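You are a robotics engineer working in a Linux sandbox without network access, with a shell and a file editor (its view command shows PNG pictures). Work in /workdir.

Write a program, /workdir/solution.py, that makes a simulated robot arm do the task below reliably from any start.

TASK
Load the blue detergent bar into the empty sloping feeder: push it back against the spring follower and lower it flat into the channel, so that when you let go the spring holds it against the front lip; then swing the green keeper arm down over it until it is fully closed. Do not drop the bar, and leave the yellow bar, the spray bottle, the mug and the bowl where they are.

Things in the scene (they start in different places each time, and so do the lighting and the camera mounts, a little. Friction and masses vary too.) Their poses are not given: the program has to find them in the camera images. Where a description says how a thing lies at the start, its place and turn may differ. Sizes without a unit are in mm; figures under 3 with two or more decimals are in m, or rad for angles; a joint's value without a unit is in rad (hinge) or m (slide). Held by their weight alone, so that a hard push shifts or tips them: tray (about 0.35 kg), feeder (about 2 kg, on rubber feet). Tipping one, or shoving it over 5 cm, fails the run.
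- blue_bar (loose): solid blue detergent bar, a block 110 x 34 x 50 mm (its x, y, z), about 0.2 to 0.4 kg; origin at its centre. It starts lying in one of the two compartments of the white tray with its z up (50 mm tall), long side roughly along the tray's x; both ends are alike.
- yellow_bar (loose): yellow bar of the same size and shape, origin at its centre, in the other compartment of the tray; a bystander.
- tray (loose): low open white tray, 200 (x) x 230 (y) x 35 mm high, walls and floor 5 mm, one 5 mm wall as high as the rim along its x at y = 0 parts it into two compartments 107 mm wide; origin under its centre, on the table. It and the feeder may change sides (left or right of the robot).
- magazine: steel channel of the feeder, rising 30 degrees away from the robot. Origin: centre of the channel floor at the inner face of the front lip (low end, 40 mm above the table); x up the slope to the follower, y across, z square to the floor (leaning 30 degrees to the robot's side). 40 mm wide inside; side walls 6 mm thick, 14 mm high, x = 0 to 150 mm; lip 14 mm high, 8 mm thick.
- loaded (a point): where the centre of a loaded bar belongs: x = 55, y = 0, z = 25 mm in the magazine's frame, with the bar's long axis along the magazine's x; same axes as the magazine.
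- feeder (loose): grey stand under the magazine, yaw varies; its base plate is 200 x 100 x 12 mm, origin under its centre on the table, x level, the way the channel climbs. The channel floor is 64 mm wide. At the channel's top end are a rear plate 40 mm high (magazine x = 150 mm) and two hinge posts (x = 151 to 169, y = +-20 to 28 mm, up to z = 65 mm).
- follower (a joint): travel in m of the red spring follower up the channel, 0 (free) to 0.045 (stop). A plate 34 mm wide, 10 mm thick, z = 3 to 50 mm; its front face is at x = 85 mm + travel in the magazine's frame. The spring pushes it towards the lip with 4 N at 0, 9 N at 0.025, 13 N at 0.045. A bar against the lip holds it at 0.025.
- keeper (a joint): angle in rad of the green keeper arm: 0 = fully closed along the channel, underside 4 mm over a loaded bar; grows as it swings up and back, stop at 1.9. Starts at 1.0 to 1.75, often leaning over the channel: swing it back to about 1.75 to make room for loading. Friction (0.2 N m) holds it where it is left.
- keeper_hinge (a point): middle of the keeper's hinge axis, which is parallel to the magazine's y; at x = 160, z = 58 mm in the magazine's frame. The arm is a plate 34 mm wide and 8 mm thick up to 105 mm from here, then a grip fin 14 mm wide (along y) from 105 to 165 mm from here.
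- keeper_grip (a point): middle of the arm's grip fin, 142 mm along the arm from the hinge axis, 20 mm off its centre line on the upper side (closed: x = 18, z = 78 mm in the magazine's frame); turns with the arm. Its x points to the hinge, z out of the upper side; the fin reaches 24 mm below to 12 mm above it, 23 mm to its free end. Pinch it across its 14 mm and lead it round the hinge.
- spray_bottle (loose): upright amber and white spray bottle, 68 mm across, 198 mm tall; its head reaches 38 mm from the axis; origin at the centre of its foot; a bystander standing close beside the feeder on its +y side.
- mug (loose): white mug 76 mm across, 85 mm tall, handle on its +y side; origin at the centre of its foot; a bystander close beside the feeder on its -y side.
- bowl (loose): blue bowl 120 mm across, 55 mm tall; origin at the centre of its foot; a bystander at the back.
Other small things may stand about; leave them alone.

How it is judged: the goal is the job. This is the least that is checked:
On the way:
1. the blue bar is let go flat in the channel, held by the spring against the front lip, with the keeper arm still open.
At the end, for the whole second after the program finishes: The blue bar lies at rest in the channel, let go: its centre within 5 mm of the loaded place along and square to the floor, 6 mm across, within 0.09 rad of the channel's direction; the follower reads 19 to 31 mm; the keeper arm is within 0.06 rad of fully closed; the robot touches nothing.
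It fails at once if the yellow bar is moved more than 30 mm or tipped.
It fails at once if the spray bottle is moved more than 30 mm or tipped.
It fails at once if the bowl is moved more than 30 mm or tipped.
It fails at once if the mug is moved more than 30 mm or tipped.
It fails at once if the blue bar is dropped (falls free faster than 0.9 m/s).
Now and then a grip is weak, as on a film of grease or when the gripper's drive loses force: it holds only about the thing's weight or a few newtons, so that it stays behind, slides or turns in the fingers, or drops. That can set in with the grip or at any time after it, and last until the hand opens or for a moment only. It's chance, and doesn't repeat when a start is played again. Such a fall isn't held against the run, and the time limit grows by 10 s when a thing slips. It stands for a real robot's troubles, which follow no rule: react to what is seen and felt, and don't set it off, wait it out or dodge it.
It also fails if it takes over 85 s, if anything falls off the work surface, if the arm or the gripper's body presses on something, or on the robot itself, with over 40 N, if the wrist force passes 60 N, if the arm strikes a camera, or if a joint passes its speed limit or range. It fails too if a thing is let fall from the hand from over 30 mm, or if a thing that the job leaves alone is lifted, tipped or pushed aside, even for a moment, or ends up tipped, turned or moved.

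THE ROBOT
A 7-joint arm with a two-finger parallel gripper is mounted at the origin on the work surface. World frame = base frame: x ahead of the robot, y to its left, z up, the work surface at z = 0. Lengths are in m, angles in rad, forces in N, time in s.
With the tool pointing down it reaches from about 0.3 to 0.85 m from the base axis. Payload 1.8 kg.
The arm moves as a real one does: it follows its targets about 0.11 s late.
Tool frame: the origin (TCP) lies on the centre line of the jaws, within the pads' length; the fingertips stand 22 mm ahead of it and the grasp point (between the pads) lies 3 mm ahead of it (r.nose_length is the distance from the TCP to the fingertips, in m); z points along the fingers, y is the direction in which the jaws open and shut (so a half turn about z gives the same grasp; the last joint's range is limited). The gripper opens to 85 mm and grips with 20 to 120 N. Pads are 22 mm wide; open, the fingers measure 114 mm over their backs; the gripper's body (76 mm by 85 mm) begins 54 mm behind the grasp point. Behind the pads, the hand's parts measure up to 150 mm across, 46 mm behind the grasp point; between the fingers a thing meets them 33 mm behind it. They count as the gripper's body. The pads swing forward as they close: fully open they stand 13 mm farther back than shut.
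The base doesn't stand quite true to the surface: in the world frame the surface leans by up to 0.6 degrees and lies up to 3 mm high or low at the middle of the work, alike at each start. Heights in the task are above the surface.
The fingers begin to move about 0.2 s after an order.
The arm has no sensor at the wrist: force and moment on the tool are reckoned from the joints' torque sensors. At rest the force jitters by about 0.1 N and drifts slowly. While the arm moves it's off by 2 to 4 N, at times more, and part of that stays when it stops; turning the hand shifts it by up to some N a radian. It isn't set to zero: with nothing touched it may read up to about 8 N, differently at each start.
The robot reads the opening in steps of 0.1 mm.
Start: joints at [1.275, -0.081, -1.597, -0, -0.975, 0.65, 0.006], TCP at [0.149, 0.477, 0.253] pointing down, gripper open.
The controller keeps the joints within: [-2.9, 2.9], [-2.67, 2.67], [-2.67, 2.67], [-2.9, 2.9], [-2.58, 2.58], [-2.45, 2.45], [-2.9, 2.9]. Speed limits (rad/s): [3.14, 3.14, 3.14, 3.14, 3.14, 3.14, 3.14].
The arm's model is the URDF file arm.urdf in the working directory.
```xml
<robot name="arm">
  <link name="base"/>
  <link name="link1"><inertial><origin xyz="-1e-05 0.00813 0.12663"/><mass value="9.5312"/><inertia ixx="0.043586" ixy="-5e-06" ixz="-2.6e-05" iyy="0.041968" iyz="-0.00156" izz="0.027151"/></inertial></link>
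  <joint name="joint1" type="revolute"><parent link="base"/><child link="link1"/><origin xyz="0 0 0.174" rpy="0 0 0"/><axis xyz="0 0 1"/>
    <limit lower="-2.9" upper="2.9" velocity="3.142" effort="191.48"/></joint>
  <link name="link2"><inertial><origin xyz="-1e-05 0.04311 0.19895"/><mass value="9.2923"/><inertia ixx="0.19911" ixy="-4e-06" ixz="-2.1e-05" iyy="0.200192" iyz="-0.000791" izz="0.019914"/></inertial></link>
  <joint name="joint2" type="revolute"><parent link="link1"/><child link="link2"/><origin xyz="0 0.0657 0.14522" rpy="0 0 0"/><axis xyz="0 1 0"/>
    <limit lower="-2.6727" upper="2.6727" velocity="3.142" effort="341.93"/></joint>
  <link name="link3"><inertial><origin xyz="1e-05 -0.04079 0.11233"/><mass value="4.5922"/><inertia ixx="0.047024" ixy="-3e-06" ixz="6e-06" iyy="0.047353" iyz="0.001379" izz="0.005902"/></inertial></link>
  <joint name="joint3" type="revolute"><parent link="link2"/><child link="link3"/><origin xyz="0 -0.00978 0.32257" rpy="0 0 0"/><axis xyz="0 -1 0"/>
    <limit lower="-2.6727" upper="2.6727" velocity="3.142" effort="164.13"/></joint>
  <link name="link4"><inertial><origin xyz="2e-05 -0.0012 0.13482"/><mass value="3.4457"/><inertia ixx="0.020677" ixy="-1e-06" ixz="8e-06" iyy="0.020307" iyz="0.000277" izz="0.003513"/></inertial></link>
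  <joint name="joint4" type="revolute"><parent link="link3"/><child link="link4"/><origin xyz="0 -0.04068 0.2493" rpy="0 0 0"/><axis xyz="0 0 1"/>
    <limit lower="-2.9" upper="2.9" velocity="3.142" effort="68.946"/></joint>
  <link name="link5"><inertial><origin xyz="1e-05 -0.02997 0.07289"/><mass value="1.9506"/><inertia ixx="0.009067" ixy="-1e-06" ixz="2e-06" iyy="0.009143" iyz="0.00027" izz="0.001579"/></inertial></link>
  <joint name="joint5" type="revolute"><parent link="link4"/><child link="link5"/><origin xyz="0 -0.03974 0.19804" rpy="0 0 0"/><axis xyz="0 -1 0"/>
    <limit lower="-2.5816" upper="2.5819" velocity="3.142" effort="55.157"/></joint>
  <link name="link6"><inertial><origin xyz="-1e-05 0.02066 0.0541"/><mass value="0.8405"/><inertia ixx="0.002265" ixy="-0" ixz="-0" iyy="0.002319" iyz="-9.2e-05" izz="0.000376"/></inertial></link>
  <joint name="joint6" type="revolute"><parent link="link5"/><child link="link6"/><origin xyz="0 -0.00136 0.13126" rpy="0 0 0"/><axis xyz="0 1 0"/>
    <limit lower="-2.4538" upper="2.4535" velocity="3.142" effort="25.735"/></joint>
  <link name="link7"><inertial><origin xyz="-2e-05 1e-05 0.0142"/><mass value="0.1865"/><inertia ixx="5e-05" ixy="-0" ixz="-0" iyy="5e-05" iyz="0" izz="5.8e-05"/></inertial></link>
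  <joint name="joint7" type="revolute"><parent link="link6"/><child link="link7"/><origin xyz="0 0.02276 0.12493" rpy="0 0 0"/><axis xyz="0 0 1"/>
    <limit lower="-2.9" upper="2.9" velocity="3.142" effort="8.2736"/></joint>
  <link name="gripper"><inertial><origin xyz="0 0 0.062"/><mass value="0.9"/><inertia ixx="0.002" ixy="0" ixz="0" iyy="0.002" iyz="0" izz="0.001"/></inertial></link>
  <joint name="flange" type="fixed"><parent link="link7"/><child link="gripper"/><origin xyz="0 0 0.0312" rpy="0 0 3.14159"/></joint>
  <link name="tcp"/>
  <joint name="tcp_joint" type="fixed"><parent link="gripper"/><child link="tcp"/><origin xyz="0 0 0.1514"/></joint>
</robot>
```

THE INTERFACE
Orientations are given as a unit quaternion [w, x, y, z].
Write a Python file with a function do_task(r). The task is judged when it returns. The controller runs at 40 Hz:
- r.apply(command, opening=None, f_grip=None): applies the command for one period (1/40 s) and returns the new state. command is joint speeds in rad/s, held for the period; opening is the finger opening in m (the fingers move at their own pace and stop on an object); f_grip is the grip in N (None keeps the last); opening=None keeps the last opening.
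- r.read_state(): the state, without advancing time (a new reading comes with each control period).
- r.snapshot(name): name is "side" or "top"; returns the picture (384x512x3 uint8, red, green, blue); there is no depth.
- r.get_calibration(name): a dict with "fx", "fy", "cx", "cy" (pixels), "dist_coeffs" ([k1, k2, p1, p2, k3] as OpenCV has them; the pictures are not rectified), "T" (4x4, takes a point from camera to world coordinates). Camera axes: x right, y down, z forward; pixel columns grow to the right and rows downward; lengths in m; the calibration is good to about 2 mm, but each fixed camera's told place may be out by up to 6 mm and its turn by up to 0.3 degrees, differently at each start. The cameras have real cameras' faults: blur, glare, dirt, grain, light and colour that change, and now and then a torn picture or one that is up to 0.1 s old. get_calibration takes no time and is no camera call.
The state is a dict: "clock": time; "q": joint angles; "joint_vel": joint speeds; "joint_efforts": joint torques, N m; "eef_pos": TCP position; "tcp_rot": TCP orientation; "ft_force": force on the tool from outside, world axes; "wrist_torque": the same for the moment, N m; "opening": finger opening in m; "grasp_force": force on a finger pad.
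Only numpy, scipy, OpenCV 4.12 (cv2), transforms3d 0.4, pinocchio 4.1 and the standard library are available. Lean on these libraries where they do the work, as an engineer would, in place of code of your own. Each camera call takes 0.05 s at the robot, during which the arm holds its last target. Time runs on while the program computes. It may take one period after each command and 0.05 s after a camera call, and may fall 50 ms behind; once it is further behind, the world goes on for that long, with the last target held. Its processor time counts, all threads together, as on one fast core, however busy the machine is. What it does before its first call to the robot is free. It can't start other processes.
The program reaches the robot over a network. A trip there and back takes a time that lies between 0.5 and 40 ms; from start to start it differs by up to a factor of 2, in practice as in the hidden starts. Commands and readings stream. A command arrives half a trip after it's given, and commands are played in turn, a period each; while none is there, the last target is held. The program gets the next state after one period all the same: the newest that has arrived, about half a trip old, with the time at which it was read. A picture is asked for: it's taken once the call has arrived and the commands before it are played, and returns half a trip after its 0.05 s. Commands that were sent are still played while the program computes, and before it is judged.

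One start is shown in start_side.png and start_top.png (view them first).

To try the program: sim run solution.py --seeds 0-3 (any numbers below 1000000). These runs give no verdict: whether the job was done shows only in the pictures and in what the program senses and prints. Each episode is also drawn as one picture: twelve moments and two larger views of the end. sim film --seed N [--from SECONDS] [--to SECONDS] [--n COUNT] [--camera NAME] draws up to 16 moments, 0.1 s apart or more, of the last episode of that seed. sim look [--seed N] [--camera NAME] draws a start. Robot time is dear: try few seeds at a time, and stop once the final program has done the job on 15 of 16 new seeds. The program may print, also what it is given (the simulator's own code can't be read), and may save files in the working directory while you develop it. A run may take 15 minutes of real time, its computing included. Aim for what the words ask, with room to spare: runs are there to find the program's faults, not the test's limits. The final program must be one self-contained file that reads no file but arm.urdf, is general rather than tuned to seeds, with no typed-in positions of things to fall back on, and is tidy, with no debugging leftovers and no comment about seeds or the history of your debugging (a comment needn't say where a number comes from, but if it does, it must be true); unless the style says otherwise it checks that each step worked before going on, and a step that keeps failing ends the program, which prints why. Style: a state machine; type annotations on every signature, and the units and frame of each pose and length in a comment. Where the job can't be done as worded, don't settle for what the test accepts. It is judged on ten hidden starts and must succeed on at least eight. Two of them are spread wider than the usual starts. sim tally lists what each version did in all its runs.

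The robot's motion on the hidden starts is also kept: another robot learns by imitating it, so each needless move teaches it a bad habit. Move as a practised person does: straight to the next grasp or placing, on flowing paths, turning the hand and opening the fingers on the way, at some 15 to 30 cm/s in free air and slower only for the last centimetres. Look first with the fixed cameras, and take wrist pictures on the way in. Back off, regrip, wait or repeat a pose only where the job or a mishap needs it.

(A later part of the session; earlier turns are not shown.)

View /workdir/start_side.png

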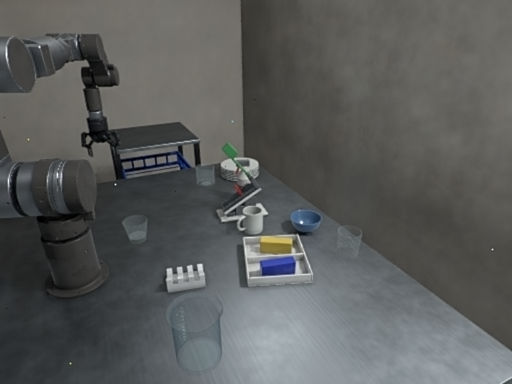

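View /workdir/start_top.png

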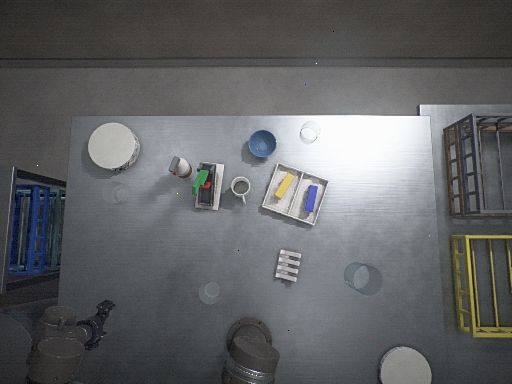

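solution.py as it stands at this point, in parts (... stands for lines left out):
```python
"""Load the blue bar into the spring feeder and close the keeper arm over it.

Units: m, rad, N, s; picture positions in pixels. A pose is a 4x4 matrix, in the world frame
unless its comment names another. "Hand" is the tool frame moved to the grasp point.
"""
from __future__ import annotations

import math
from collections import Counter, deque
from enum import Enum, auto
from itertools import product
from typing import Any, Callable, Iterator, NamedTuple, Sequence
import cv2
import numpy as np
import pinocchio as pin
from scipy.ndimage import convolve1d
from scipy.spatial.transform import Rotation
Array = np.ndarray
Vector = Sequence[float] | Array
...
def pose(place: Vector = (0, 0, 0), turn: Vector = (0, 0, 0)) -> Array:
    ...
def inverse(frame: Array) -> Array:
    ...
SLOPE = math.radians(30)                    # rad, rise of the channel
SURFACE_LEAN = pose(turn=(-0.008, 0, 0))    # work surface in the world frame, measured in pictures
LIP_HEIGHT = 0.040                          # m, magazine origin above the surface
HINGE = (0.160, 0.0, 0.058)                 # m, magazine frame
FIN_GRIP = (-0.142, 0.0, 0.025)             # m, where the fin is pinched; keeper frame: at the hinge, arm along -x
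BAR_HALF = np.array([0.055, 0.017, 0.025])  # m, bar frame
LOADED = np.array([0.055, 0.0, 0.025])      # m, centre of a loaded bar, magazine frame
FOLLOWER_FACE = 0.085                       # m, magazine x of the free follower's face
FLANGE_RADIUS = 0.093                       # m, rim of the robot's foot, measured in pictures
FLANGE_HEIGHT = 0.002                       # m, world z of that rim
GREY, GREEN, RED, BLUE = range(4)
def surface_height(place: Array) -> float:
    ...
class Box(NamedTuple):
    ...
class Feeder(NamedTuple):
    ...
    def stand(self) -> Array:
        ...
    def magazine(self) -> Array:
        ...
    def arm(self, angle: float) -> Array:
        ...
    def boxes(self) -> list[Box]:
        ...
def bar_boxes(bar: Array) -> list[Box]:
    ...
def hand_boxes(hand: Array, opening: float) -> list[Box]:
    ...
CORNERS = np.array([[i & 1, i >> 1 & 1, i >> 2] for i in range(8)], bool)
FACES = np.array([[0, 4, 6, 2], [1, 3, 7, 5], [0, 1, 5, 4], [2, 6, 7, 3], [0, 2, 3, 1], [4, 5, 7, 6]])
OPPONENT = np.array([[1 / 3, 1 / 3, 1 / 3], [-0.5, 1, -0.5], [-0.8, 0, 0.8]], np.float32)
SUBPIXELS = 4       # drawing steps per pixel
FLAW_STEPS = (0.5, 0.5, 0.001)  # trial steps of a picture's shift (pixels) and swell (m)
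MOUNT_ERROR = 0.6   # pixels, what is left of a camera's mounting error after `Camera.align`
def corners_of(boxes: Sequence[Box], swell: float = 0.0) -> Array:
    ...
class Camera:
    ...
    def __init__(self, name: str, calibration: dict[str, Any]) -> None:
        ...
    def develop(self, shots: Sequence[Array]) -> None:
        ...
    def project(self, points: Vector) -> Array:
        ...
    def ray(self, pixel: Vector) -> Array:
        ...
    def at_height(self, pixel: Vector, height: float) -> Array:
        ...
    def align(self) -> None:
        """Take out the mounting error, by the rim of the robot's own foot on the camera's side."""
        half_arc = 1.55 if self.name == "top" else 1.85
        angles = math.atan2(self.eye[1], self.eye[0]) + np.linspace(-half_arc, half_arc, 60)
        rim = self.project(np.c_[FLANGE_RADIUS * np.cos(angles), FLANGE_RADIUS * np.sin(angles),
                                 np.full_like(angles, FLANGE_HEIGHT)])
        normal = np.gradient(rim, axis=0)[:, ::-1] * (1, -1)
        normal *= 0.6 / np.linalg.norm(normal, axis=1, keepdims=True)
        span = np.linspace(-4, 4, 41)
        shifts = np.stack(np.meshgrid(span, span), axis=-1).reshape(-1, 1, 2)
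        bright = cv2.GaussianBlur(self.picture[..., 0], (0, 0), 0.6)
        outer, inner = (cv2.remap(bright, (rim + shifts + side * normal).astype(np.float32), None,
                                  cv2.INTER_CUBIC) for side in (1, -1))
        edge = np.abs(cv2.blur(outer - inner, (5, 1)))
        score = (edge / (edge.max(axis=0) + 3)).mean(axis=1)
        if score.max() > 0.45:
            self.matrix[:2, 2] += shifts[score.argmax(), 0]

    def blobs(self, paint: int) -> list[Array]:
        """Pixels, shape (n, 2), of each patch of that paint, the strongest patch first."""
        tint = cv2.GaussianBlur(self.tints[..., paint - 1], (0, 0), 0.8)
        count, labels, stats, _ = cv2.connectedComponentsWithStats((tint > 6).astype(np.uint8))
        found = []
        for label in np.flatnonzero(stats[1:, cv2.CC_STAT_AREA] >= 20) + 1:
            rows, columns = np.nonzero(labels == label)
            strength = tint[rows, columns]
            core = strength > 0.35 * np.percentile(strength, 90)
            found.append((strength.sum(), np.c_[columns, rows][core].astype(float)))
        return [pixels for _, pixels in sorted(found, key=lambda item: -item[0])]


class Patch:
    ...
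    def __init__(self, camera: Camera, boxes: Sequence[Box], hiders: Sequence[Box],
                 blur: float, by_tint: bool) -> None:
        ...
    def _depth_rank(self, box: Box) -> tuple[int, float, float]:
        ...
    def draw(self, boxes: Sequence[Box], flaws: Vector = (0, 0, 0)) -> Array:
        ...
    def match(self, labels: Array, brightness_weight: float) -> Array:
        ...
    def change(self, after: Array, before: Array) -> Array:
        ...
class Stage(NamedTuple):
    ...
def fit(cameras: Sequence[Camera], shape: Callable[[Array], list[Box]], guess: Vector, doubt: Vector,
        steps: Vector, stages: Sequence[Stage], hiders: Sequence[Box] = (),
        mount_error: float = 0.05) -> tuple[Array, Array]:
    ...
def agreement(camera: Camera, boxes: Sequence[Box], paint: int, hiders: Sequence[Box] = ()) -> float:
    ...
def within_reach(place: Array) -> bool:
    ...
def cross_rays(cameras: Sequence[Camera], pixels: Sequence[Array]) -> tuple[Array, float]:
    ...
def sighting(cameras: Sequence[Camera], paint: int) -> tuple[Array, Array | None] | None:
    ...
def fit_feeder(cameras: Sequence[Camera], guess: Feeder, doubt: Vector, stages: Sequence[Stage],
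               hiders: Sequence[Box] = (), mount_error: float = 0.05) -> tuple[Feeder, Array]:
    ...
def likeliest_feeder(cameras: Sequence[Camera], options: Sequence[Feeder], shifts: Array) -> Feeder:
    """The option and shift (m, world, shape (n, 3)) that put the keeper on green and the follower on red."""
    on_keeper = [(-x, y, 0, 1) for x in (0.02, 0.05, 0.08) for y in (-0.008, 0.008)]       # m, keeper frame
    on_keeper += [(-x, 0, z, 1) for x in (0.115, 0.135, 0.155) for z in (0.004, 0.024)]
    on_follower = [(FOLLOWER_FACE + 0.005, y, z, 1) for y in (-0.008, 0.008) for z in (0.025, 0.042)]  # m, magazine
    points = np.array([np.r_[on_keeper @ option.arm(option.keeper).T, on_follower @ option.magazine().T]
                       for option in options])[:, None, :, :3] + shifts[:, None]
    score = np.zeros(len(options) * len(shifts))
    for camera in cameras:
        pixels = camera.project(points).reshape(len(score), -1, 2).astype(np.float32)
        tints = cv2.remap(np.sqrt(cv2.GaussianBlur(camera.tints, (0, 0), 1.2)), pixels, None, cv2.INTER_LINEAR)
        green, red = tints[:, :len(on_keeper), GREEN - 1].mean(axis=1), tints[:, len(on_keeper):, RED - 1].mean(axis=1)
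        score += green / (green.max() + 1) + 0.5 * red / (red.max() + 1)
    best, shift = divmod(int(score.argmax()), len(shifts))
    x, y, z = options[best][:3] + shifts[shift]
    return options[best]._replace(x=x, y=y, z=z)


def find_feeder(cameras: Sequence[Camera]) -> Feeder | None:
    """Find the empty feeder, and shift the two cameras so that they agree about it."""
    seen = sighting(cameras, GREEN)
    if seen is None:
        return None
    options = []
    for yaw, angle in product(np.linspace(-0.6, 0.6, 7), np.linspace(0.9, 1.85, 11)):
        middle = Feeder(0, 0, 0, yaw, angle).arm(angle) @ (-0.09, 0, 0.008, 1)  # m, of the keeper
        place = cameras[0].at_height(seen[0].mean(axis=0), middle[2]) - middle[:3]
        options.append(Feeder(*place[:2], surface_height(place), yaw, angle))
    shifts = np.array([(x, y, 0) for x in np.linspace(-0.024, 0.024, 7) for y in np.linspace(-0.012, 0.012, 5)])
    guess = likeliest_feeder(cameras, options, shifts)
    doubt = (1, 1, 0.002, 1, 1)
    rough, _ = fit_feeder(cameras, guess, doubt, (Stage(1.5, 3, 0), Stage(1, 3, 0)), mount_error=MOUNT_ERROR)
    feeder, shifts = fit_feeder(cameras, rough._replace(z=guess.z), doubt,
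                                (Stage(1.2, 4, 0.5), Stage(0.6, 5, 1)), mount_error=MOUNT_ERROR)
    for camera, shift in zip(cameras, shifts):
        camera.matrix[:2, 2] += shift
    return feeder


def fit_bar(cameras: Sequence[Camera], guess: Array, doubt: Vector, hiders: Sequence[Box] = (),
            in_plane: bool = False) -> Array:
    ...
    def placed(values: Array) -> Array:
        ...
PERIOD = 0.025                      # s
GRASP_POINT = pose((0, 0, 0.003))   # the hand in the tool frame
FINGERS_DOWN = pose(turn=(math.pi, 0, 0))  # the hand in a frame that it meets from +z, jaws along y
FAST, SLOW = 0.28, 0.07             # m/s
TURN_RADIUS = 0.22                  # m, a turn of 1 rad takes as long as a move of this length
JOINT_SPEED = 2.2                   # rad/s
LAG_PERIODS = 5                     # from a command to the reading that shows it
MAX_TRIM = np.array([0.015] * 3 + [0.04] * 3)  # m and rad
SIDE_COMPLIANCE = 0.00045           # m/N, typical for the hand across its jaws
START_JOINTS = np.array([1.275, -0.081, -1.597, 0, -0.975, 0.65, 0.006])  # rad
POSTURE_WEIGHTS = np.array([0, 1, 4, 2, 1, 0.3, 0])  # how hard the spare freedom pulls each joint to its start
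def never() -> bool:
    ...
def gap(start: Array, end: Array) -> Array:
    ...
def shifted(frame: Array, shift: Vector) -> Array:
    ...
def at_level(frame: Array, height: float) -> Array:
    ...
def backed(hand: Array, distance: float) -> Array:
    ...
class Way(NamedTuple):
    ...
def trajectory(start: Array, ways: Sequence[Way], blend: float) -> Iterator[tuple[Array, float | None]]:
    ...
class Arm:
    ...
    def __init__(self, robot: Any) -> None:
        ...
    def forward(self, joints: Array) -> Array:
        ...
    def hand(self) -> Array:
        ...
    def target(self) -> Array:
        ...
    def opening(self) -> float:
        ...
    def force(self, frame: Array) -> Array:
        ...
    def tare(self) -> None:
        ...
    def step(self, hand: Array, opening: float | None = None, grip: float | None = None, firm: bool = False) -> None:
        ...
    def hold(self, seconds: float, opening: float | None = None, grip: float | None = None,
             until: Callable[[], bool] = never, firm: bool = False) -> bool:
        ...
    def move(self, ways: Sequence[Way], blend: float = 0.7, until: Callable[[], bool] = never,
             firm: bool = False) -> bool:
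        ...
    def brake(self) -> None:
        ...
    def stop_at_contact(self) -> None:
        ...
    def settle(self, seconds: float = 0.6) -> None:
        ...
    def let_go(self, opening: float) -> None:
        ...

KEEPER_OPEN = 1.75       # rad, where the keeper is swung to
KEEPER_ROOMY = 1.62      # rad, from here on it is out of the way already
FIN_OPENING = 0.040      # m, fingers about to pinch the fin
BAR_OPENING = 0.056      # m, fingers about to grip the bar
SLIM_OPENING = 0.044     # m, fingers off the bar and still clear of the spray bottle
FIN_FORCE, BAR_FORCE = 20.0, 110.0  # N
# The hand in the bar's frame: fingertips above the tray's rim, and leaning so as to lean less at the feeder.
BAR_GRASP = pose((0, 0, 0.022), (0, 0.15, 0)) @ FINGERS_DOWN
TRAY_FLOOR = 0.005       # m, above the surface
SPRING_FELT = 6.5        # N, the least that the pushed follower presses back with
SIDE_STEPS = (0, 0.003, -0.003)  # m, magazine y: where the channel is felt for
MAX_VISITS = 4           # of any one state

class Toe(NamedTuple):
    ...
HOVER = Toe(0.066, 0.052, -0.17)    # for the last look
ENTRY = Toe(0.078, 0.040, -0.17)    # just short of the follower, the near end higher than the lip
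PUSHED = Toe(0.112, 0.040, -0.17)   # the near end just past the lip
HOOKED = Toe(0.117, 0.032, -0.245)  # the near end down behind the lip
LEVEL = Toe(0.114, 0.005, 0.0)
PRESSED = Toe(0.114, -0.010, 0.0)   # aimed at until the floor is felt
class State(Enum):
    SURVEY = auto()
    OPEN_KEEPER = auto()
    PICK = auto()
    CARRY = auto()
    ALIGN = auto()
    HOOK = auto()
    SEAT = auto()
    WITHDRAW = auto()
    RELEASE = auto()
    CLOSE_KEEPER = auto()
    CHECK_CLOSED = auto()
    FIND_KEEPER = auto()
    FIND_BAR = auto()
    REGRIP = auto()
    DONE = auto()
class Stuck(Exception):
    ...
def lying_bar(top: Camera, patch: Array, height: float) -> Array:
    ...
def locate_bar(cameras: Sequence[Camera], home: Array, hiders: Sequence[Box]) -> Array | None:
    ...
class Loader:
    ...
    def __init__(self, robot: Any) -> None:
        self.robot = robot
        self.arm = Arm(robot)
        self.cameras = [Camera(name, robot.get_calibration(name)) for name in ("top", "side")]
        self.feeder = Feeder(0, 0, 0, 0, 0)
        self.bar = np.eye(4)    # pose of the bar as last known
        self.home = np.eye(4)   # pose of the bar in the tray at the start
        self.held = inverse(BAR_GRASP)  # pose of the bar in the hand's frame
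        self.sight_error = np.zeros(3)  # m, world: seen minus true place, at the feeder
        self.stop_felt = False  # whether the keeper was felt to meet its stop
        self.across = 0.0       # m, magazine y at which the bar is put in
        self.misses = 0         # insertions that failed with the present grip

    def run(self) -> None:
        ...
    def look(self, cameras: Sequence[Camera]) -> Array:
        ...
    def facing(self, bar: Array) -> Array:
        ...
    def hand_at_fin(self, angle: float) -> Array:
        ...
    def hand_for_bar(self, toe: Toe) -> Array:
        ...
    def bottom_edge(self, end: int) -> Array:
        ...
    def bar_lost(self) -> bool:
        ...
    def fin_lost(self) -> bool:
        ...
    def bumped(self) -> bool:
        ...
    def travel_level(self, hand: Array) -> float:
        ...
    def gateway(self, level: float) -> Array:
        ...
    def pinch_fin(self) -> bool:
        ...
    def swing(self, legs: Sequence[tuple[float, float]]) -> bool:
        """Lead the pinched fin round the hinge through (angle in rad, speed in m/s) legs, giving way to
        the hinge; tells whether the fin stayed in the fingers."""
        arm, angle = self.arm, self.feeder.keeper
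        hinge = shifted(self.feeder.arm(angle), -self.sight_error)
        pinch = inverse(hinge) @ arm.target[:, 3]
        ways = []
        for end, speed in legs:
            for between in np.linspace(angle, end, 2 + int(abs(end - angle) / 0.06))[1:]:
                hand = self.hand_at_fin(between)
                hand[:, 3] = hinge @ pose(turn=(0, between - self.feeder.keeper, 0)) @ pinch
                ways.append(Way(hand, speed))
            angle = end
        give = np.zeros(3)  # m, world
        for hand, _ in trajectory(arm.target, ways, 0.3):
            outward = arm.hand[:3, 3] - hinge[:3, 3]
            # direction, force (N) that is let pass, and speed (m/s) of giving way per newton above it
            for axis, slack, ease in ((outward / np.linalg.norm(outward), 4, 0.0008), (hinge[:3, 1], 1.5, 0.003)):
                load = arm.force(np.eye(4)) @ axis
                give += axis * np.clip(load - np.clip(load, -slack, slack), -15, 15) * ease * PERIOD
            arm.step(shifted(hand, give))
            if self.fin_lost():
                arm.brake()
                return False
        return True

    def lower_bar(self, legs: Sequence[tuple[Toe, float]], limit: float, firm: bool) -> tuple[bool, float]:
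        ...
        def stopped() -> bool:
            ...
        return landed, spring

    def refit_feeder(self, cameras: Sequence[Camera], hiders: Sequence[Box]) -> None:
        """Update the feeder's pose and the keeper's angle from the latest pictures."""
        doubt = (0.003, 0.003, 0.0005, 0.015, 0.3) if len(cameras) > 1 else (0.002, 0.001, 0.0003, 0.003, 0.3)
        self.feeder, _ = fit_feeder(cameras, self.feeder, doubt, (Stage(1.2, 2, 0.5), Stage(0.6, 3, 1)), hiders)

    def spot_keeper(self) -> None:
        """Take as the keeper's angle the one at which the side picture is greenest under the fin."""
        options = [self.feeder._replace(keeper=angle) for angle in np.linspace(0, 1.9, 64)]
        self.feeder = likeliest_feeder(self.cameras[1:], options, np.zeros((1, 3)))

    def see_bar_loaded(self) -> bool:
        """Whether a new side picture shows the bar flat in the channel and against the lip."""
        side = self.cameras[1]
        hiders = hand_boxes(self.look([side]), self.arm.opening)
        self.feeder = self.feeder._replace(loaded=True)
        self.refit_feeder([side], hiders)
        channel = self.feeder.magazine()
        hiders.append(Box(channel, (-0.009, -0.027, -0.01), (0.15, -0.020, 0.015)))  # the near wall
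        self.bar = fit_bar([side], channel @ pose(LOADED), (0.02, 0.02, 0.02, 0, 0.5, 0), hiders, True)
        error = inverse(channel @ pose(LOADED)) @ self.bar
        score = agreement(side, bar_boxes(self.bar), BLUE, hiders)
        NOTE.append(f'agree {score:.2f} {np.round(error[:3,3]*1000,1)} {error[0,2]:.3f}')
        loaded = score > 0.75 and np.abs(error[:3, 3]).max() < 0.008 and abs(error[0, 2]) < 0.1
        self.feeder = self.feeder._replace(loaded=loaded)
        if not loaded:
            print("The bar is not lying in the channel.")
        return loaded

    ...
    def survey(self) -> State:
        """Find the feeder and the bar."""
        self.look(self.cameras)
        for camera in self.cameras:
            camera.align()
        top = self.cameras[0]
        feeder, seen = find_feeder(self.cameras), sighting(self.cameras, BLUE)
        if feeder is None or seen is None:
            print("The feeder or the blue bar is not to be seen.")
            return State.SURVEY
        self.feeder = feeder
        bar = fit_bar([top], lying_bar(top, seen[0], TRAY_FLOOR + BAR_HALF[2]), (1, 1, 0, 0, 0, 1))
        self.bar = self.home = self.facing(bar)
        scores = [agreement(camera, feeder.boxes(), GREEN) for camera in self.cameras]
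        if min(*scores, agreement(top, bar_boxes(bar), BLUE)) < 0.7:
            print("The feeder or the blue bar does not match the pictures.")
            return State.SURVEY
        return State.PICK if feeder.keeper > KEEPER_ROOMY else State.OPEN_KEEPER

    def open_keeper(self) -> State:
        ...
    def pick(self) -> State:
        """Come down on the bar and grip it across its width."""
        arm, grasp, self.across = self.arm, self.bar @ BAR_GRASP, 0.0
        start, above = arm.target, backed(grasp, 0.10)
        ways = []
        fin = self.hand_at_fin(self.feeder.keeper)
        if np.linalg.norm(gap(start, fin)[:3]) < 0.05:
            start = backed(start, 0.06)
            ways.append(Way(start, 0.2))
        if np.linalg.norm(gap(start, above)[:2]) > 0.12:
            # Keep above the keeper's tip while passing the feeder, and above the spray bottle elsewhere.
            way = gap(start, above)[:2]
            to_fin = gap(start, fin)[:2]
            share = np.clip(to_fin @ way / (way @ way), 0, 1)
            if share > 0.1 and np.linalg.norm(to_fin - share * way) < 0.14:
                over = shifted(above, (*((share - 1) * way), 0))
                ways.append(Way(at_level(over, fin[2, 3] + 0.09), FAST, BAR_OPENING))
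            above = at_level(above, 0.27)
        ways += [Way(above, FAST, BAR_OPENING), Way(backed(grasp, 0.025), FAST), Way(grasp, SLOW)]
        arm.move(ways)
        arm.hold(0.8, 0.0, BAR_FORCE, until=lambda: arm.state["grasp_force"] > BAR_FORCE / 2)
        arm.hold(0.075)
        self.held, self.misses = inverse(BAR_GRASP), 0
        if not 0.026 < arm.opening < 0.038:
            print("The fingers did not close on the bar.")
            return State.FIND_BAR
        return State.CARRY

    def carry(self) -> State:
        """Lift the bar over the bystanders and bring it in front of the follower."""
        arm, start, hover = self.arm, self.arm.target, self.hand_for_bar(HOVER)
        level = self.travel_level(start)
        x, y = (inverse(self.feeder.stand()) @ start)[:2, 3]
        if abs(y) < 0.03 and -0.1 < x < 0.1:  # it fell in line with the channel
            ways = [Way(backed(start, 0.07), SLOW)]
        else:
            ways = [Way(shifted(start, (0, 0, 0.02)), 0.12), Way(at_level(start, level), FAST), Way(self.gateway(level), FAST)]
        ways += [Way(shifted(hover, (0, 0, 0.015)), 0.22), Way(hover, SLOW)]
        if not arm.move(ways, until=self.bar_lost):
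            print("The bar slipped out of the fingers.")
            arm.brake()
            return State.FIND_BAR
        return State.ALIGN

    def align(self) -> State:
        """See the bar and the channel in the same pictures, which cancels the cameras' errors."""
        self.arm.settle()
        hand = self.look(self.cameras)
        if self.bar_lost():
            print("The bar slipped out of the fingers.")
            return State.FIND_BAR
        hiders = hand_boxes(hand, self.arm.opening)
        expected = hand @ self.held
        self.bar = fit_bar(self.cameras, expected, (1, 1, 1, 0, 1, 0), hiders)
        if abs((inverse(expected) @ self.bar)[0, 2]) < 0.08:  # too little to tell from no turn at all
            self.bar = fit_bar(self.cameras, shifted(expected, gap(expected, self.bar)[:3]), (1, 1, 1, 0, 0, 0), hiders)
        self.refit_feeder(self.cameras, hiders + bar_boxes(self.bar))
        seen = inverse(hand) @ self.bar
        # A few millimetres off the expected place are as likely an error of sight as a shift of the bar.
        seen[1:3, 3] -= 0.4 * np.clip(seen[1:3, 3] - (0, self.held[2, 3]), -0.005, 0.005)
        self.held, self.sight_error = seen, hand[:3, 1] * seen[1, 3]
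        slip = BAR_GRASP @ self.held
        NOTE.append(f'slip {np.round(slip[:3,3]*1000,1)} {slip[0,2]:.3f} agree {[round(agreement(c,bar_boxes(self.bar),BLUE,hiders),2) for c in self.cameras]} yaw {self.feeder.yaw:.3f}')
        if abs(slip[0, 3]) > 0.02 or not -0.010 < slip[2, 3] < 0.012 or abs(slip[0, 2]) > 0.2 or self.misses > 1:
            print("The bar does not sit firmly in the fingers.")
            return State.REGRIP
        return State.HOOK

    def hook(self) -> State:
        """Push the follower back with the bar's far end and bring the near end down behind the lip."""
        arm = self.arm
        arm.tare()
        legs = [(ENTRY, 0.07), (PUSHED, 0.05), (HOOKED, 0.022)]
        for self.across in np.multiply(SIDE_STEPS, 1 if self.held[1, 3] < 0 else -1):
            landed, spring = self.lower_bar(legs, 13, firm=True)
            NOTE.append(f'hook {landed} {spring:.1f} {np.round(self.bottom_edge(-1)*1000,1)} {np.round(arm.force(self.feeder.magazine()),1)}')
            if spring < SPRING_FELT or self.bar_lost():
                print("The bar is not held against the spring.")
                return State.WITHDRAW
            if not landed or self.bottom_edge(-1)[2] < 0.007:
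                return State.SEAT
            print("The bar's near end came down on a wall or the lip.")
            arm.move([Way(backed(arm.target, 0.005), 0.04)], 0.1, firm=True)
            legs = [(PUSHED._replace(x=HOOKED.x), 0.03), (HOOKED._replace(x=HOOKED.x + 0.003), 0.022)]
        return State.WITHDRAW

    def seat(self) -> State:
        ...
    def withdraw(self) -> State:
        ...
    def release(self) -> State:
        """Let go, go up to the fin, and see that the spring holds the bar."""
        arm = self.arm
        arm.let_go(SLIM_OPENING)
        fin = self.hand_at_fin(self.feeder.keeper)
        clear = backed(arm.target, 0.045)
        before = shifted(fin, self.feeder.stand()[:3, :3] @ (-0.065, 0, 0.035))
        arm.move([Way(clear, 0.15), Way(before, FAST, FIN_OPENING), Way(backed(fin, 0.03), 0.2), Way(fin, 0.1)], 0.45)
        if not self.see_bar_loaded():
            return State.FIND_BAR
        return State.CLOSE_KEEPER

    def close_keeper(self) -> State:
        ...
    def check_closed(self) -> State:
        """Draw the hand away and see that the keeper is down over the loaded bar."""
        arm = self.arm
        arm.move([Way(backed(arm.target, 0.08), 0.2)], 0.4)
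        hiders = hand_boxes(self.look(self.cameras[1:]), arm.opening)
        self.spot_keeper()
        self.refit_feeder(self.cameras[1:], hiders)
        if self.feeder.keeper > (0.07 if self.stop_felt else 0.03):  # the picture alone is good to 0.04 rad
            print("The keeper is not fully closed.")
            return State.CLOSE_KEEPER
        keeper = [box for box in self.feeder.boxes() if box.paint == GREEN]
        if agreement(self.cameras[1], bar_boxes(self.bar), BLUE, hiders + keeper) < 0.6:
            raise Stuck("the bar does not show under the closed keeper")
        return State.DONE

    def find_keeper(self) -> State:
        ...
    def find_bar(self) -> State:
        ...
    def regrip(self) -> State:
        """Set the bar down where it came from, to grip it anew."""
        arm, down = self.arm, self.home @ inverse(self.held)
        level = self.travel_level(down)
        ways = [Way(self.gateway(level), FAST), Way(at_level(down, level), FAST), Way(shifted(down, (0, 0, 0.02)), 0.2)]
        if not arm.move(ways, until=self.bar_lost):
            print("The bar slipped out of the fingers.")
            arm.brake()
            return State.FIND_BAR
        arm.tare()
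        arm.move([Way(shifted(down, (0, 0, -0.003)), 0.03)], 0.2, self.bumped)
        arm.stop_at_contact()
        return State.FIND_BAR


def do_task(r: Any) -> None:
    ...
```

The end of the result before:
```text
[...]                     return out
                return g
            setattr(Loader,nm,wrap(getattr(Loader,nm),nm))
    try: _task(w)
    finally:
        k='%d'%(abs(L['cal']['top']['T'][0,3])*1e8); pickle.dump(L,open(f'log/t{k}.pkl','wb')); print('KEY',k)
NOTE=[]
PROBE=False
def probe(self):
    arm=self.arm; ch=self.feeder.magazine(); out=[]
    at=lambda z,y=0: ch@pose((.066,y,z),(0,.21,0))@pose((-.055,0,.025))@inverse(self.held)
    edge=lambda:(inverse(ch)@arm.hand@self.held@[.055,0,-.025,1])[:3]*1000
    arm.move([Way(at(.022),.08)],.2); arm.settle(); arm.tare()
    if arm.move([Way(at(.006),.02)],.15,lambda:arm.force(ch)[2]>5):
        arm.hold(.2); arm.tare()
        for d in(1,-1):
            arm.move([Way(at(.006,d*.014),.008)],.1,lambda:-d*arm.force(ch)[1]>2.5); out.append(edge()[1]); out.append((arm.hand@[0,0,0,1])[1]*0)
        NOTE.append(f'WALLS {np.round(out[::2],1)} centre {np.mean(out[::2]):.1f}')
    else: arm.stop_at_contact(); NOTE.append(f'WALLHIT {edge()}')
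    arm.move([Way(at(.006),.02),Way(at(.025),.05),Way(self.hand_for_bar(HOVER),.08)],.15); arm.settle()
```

```bash
cd /workdir; ls data | head -5; ls data | grep 076; cat t5.py; sim tally | tail -30
```

```text
s000.pkl
s001.pkl
s002.pkl
s003.pkl
s004.pkl
s076.pkl
import pickle,time,glob,solution
from solution import *
from multiprocessing import Pool
np.set_printoptions(suppress=True,linewidth=220,precision=3)
def job(p):
    d=pickle.load(open(p,'rb')); out=[]
    if 'im' not in d: d['im']={n:[im for k,m,im in d['I'] if k==0 and m==n][:3] for n in('top','side')}
    for sl in(slice(0,3),slice(-3,None)):
        t=time.process_time(); cams=[Camera(n,d['cal'][n]) for n in('top','side')]; m0=[c.matrix[:2,2].copy() for c in cams]
        for c in cams: c.develop(d['im'][c.name][sl]); c.align()
        m=[c.matrix[:2,2].copy() for c in cams]; G=[]; o=solution.likeliest_feeder
        solution.likeliest_feeder=lambda *a:(G.append(o(*a)),G[0])[1]
        f=find_feeder(cams); solution.likeliest_feeder=o
        if f is None: return p+' NONE'
        sh=np.concatenate([c.matrix[:2,2]-a for c,a in zip(cams,m)]); seen=sighting(cams,BLUE)
        if seen is None: return p+' NOBAR'
        b=fit_bar(cams[:1],lying_bar(cams[0],seen[0],.03),(1,1,0,0,0,1)); out.append((np.array(f[:5]),b[:2,3]))
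    ag=[agreement(c,f.boxes(),k) for k in(GREEN,RED) for c in cams]+[agreement(cams[0],bar_boxes(b),BLUE)]
    return f'{p[-7:-4]} {np.array(f[:5])} guess {np.round((np.array(G[0][:5])-f[:5])[[0,1,3,4]]*[1e3,1e3,100,100])} rep {np.round((out[0][0]-out[1][0])*1000)[[0,1,3,4]]} {np.round((out[0][1]-out[1][1])*1000)} fl {np.abs(np.array(m)-m0).max():.1f} sh {np.abs(sh).max():.1f} ag {np.round(ag,2)} {time.process_time()-t:.2f}'
for l in Pool(4).map(job,sorted(glob.glob('data/s*.pkl'))+[f'log/s{s:03d}.pkl' for s in range(24,47)]): print(l)
version 1, collect.py: 2 runs, on seeds 0-1; peak wrist force 1 N, highest fall 0 mm, largest shift of a thing to be left alone 0 mm
version 2, collect.py: 78 runs, on seeds 0-23,47-99; peak wrist force 1 N, highest fall 0 mm, largest shift of a thing to be left alone 0 mm
version 3, dev.py: 2 runs, on seeds 1-2; peak wrist force 50 N, highest fall 12 mm, largest shift of a thing to be left alone 0 mm
version 4, dev.py: 4 runs, on seeds 1-2,5,11; peak wrist force 39 N, highest fall 1 mm, largest shift of a thing to be left alone 0 mm
version 5, dev.py: 6 runs, on seeds 0-3,5,11; peak wrist force 31 N, highest fall 0 mm, largest shift of a thing to be left alone 0 mm
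version 6, dev.py: 8 runs, on seeds 3-4,6-10,12; peak wrist force 41 N, highest fall 0 mm, largest shift of a thing to be left alone 0 mm
version 7, dev.py: 12 runs, on seeds 12-23; peak wrist force 34 N, highest fall 1 mm, largest shift of a thing to be left alone 0 mm
version 8, dev.py: 12 runs, on seeds 12-13,19,23-31; peak wrist force 42 N, highest fall 12 mm, largest shift of a thing to be left alone 0 mm
version 9, dev.py: 22 runs, on seeds 12-13,20,23,25,30,32-47; peak wrist force 33 N, highest fall 0 mm, largest shift of a thing to be left alone 0 mm
The program as it stands hasn't run.
```

```bash
cd /workdir; cat > t76.py <<'E'
import pickle,sys
from solution import *
rows=[]
for s in sys.argv[1:]:
    d=pickle.load(open(f'data/s{int(s):03d}.pkl','rb'))
    cams=[Camera(n,d['cal'][n]) for n in('top','side')]
    for c in cams: c.develop(d['im'][c.name][:3]); c.align()
    f=find_feeder(cams); ims=[]
    for c in cams:
        im=d['im'][c.name][0][...,::-1].copy()
        p=c.project(corners_of(f.boxes())); ctr=p.mean(0).astype(int); o=np.clip(ctr-70,0,[512-140,384-140])
        cr=cv2.resize(im[o[1]:o[1]+140,o[0]:o[0]+140],None,fx=3,fy=3,interpolation=cv2.INTER_CUBIC); ims.append(cr.copy())
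        for b in f.boxes():
            q=(c.project(corners_of([b]))-o+.5)*3-.5
            for F in FACES: cv2.polylines(cr,[np.round(q[F]).astype(np.int32)],True,(0,255,255),1)
        ims.append(cr)
    rows.append(np.hstack(ims)); print(s,f,[agreement(c,f.boxes(),GREEN) for c in cams])
cv2.imwrite('/tmp/b.png',np.vstack(rows))
E
python t76.py 76
```

View /tmp/b.png

```text
76 Feeder(x=np.float64(0.40079492178892345), y=np.float64(-0.17871586853923005), z=np.float64(0.0001725338647751546), yaw=np.float64(0.1671081861325273), keeper=np.float64(1.709392814793474), loaded=False) [0.706375241279602, 0.955772876739502]
```

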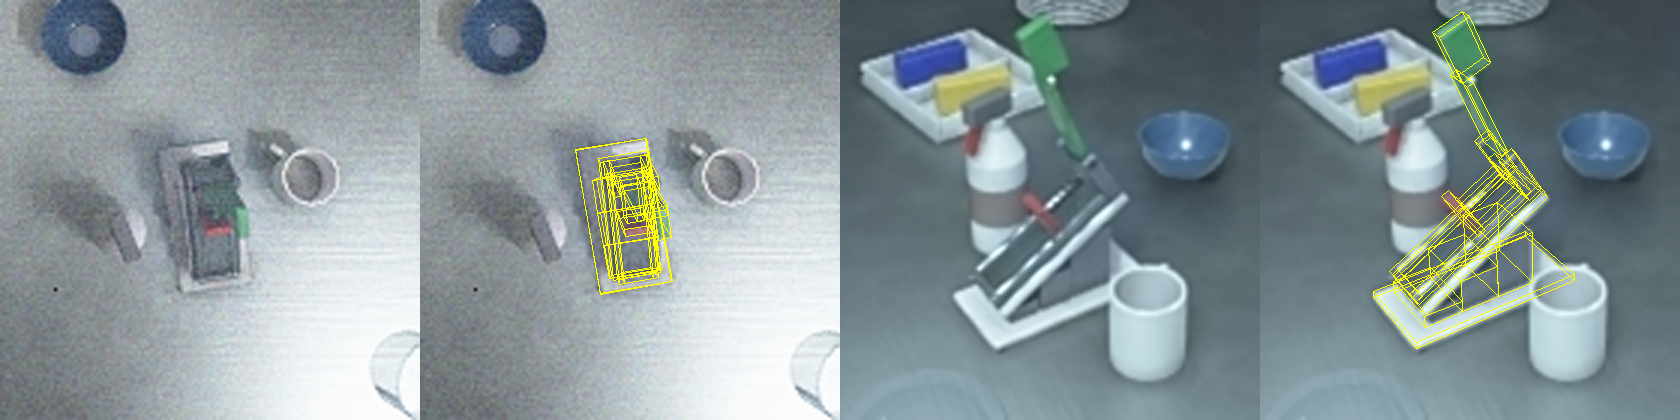

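```bash
cd /workdir; mkdir -p bak; cp p1.py p2.py p3.py bak/; python - <<'E'
import re
def sub(p,pairs):
    s=open(p).read()
    for a,b in pairs:
        assert s.count(a)==1,(a,s.count(a)); s=s.replace(a,b)
    open(p,'w').write(s)
s=open('p3.py').read(); open('p3.py','w').write(re.sub(r'\n *NOTE\.append.*','',s))
sub('p1.py',[("span = np.linspace(-4, 4, 41)","span = np.linspace(-5, 5, 51)  # pixels"),
("        count, labels, stats, _ =","        _, labels, stats, _ ="),
('half_arc = 1.55 if self.name == "top" else 1.85','half_arc = 1.55 if self.name == "top" else 1.85  # rad'),
("    on_follower = [(FOLLOWER_FACE + 0.005, y, z, 1) for y in (-0.008, 0.008) for z in (0.025, 0.042)]  # m, magazine\n",
 "    on_follower = [(FOLLOWER_FACE + 0.005, y, z, 1)                                        # m, magazine frame\n                   for y in (-0.008, 0.008) for z in (0.025, 0.042)]\n"),
("        green, red = tints[:, :len(on_keeper), GREEN - 1].mean(axis=1), tints[:, len(on_keeper):, RED - 1].mean(axis=1)\n",
 "        green = tints[:, :len(on_keeper), GREEN - 1].mean(axis=1)\n        red = tints[:, len(on_keeper):, RED - 1].mean(axis=1)\n"),
("    shifts = np.array([(x, y, 0) for x in np.linspace(-0.024, 0.024, 7) for y in np.linspace(-0.012, 0.012, 5)])\n    guess = likeliest_feeder(cameras, options, shifts)",
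 "    offsets = np.array(list(product(np.linspace(-0.024, 0.024, 7), np.linspace(-0.012, 0.012, 5), [0])))  # m, world\n    guess = likeliest_feeder(cameras, options, offsets)"),
("Units: m, rad, N, s; picture positions in pixels. A pose is a 4x4 matrix, in the world frame\nunless its comment names another. \"Hand\" is the tool frame moved to the grasp point.",
 "Units: m, rad, N, s; picture positions in pixels. A pose is a 4x4 matrix (m), in the world frame\nunless its comment names another. Lengths written into a call are in m, in the frame of the pose they\ngo with. \"Hand\" is the tool frame moved to the grasp point."),
])
sub('p3.py',[
("""        scores = [agreement(camera, feeder.boxes(), GREEN) for camera in self.cameras]
        if min(*scores, agreement(top, bar_boxes(bar), BLUE)) < 0.7:
""","""        feeder_score = np.mean([agreement(camera, feeder.boxes(), GREEN) for camera in self.cameras])
        if feeder_score < 0.77 or agreement(top, bar_boxes(bar), BLUE) < 0.7:
"""),
("hiders, True)\n        error = inverse(channel @ pose(LOADED)) @ self.bar\n","hiders, in_plane=True)\n        error = inverse(channel @ pose(LOADED)) @ self.bar  # pose of the bar in the loaded place's frame\n"),
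("np.abs(error[:3, 3]).max() < 0.008","np.abs(error[:3, 3]).max() < 0.009"),
("""            ways = [Way(shifted(start, (0, 0, 0.02)), 0.12), Way(at_level(start, level), FAST), Way(self.gateway(level), FAST)]
""","""            ways = [Way(shifted(start, (0, 0, 0.02)), 0.12), Way(at_level(start, level), FAST),
                    Way(self.gateway(level), FAST)]
"""),
("x, y = (inverse(self.feeder.stand()) @ start)[:2, 3]\n","x, y = (inverse(self.feeder.stand()) @ start)[:2, 3]  # m, frame of the feeder's stand\n"),
("            self.bar = fit_bar(self.cameras, shifted(expected, gap(expected, self.bar)[:3]), (1, 1, 1, 0, 0, 0), hiders)\n",
 "            unturned = shifted(expected, gap(expected, self.bar)[:3])\n            self.bar = fit_bar(self.cameras, unturned, (1, 1, 1, 0, 0, 0), hiders)\n"),
("        seen = inverse(hand) @ self.bar\n","        seen = inverse(hand) @ self.bar  # pose of the bar in the hand's frame\n"),
("        slip = BAR_GRASP @ self.held\n","        slip = BAR_GRASP @ self.held  # pose of the bar in the frame it was meant to have in the fingers\n"),
("        ways = [Way(self.gateway(level), FAST), Way(at_level(down, level), FAST), Way(shifted(down, (0, 0, 0.02)), 0.2)]\n",
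 "        ways = [Way(self.gateway(level), FAST), Way(at_level(down, level), FAST),\n                Way(shifted(down, (0, 0, 0.02)), 0.2)]\n"),
("            way = gap(start, above)[:2]\n            to_fin = gap(start, fin)[:2]\n","            way, to_fin = gap(start, above)[:2], gap(start, fin)[:2]  # m, world xy\n"),
("        pinch = inverse(hinge) @ arm.target[:, 3]\n","        pinch = inverse(hinge) @ arm.target[:, 3]  # m, keeper frame\n"),
("        before = shifted(fin, self.feeder.stand()[:3, :3] @ (-0.065, 0, 0.035))\n","        before = shifted(fin, self.feeder.stand()[:3, :3] @ (-0.065, 0, 0.035))  # on the robot's side of the fin\n"),
("# The hand in the bar's frame: fingertips","# Pose of the hand in the bar's frame: fingertips"),
("above the tray's rim, and leaning so as to lean less at the feeder.","above the tray's rim, leaning so as to lean less at the feeder."),
("        self.feeder = Feeder(0, 0, 0, 0, 0)\n","        self.feeder = Feeder(0, 0, 0, 0, 0)  # the survey fills in this and the next two\n"),
("""        arm = self.arm
        arm.move([Way(backed(arm.target, 0.08), 0.2)], 0.4)
        hiders = hand_boxes(self.look(self.cameras[1:]), arm.opening)
        self.spot_keeper()
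        self.refit_feeder(self.cameras[1:], hiders)
""","""        hiders = self.see_keeper()
"""),
("""        arm = self.arm
        arm.move([Way(backed(arm.target, 0.085), 0.2)], 0.4)
        hiders = hand_boxes(self.look(self.cameras[1:]), arm.opening)
        self.spot_keeper()
        self.refit_feeder(self.cameras[1:], hiders)
""","""        self.see_keeper()
"""),
('''    def spot_keeper(self) -> None:
        """Take as the keeper's angle the one at which the side picture is greenest under the fin."""
        options = [self.feeder._replace(keeper=angle) for angle in np.linspace(0, 1.9, 64)]
        self.feeder = likeliest_feeder(self.cameras[1:], options, np.zeros((1, 3)))
''','''    def see_keeper(self) -> list[Box]:
        """Draw the hand off the fin and update the keeper's angle from the side; returns the hand's outline."""
        arm, side = self.arm, self.cameras[1:]
        arm.move([Way(backed(arm.target, 0.08), 0.2)], 0.4)
        hiders = hand_boxes(self.look(side), arm.opening)
        options = [self.feeder._replace(keeper=angle) for angle in np.linspace(0, 1.9, 64)]
        self.feeder = likeliest_feeder(side, options, np.zeros((1, 3)))
        self.refit_feeder(side, hiders)
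        return hiders
'''),
("  # the picture alone is good to 0.04 rad","  # rad; the picture may read some 0.05 high"),
])
E
cat p1.py p2.py p3.py > solution.py; awk 'length>120' solution.py; python -m pyflakes solution.py 2>&1 | head; OMP_NUM_THREADS=1 python t5.py > /tmp/t5.txt; python - <<'E'
import re,numpy as np
R=[]
for l in open('/tmp/t5.txt'):
    m=re.search(r'fl (\S+) sh (\S+) ag \[(.*)\] (\S+)',l)
    if not m: print(l); continue
    R.append([int(l[:3]),float(m[1]),float(m[2]),*map(float,m[3].split()),float(m[4])])
R=np.array(R); np.set_printoptions(suppress=True,linewidth=200); print(len(R))
print(R[np.argsort(-R[:,1])[:4]]); print(R[np.argsort(-R[:,2])[:4]]); print(R[np.argsort(R[:,3]+R[:,4])[:4]]); print(R[:,7].min())
E
```

```text
100
[[82.    4.8   1.2   0.98  0.96  0.96  0.79  0.96  0.35]
 [70.    4.4   0.6   0.96  0.94  0.86  0.79  0.98  0.44]
 [25.    4.2   0.8   0.96  0.98  0.91  0.93  0.97  0.47]
 [42.    3.8   0.3   0.98  0.98  0.9   0.72  0.98  0.41]]
[[82.    4.8   1.2   0.98  0.96  0.96  0.79  0.96  0.35]
 [53.    3.2   1.1   0.96  0.97  0.97  0.86  0.98  0.35]
 [79.    1.8   1.1   0.97  0.97  0.88  0.92  0.97  0.33]
 [98.    2.2   1.1   0.98  0.96  0.96  0.88  0.97  0.32]]
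[[76.    1.    0.7   0.68  0.95  0.72  0.69  0.99  0.45]
 [13.    1.4   0.2   0.88  0.91  0.88  0.9   0.99  0.33]
 [78.    2.2   0.6   0.97  0.83  0.94  0.58  0.98  0.36]
 [59.    1.8   0.9   0.97  0.84  0.91  0.89  0.98  0.34]]
0.93
```

```bash
cd /workdir; sed -i 's/np.linspace(-5, 5, 51)/np.linspace(-7, 7, 71)/' p1.py; cat p1.py p2.py p3.py > solution.py; OMP_NUM_THREADS=1 python t5.py > /tmp/t5b.txt; diff <(sed 's/ [0-9.]*$//' /tmp/t5.txt) <(sed 's/ [0-9.]*$//' /tmp/t5b.txt) | head -20; python -m pyflakes --version; python - <<'E'
import ast,re
src=open('/workdir/solution.py').read(); t=ast.parse(src)
for n in ast.walk(t):
    if isinstance(n,ast.FunctionDef):
        if n.returns is None or any(a.annotation is None and a.arg!='self' for a in n.args.args): print('annot',n.name)
names={n.name for n in ast.walk(t) if isinstance(n,(ast.FunctionDef,ast.ClassDef))}|{n.id for n in ast.walk(t) if isinstance(n,ast.Name) and isinstance(n.ctx,ast.Store)}|{a.name for n in ast.walk(t) if isinstance(n,(ast.Import,ast.ImportFrom)) for a in n.names}
print([n for n in names if len(re.findall(r'\b'+re.escape(n)+r'\b',src))<2])
E
```

```text
19c19
< 018 [ 0.534  0.344 -0.002 -0.285  1.464] guess [-4.  0.  9.  1.] rep [-0.  0. -1. -1.] [-0.  0.] fl 1.8 sh 0.5 ag [0.99 0.96 0.91 0.95 0.99]
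---
> 018 [ 0.534  0.344 -0.002 -0.285  1.464] guess [-4.  0.  9.  1.] rep [ 0.  0. -1. -2.] [0. 0.] fl 1.8 sh 0.5 ag [0.99 0.96 0.91 0.95 0.99]
25c25
< 047 [ 0.58  -0.153  0.002 -0.301  1.566] guess [-1. -6. 10. -0.] rep [-0. -0.  4.  1.] [0. 1.] fl 2.0 sh 0.7 ag [0.98 0.92 0.98 0.64 0.96]
---
> 047 [ 0.579 -0.153  0.001 -0.3    1.566] guess [-0. -6. 10. -0.] rep [-0.  0. -1.  0.] [0. 1.] fl 2.0 sh 0.8 ag [0.98 0.92 0.98 0.65 0.96]
28c28
< 050 [ 0.391 -0.312  0.004  0.346  1.576] guess [ 3. -5.  5. -1.] rep [-0.  0. -3. -0.] [-0.  0.] fl 2.2 sh 0.5 ag [0.95 0.96 0.9  0.73 0.99]
---
> 050 [ 0.39  -0.312  0.004  0.346  1.576] guess [ 4. -5.  5. -1.] rep [-0.  0. -1.  1.] [-0.  0.] fl 2.2 sh 0.5 ag [0.95 0.96 0.9  0.73 0.99]
32c32
< 054 [ 0.549  0.165 -0.002  0.059  1.208] guess [-1.  2. -6. -2.] rep [ 0. -0.  0. -1.] [0. 1.] fl 1.4 sh 0.4 ag [0.98 0.92 0.95 0.76 0.98]
---
> 054 [ 0.549  0.165 -0.002  0.059  1.208] guess [-1.  2. -6. -2.] rep [ 0.  0. -0. -1.] [-0.  1.] fl 1.4 sh 0.4 ag [0.98 0.92 0.95 0.76 0.98]
40c40
< 062 [ 0.526  0.302 -0.002 -0.146  1.152] guess [-1.  3. -5.  3.] rep [-0. -0.  0.  0.] [-0. -0.] fl 2.0 sh 0.7 ag [0.97 0.94 0.89 0.71 0.97]
---
> 062 [ 0.525  0.302 -0.002 -0.146  1.152] guess [-0.  3. -5.  3.] rep [-0. -0.  0.  1.] [-0. -0.] fl 2.0 sh 0.9 ag [0.97 0.94 0.89 0.71 0.97]
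4.1.0 Python 3.13.15 on Linux
['close_keeper', 'do_task', 'carry', 'numpy', 'hook', 'withdraw', 'pinocchio', 'open_keeper', 'release', 'find_bar', 'check_closed', 'pick', 'regrip', 'annotations', 'find_keeper', 'seat']
```

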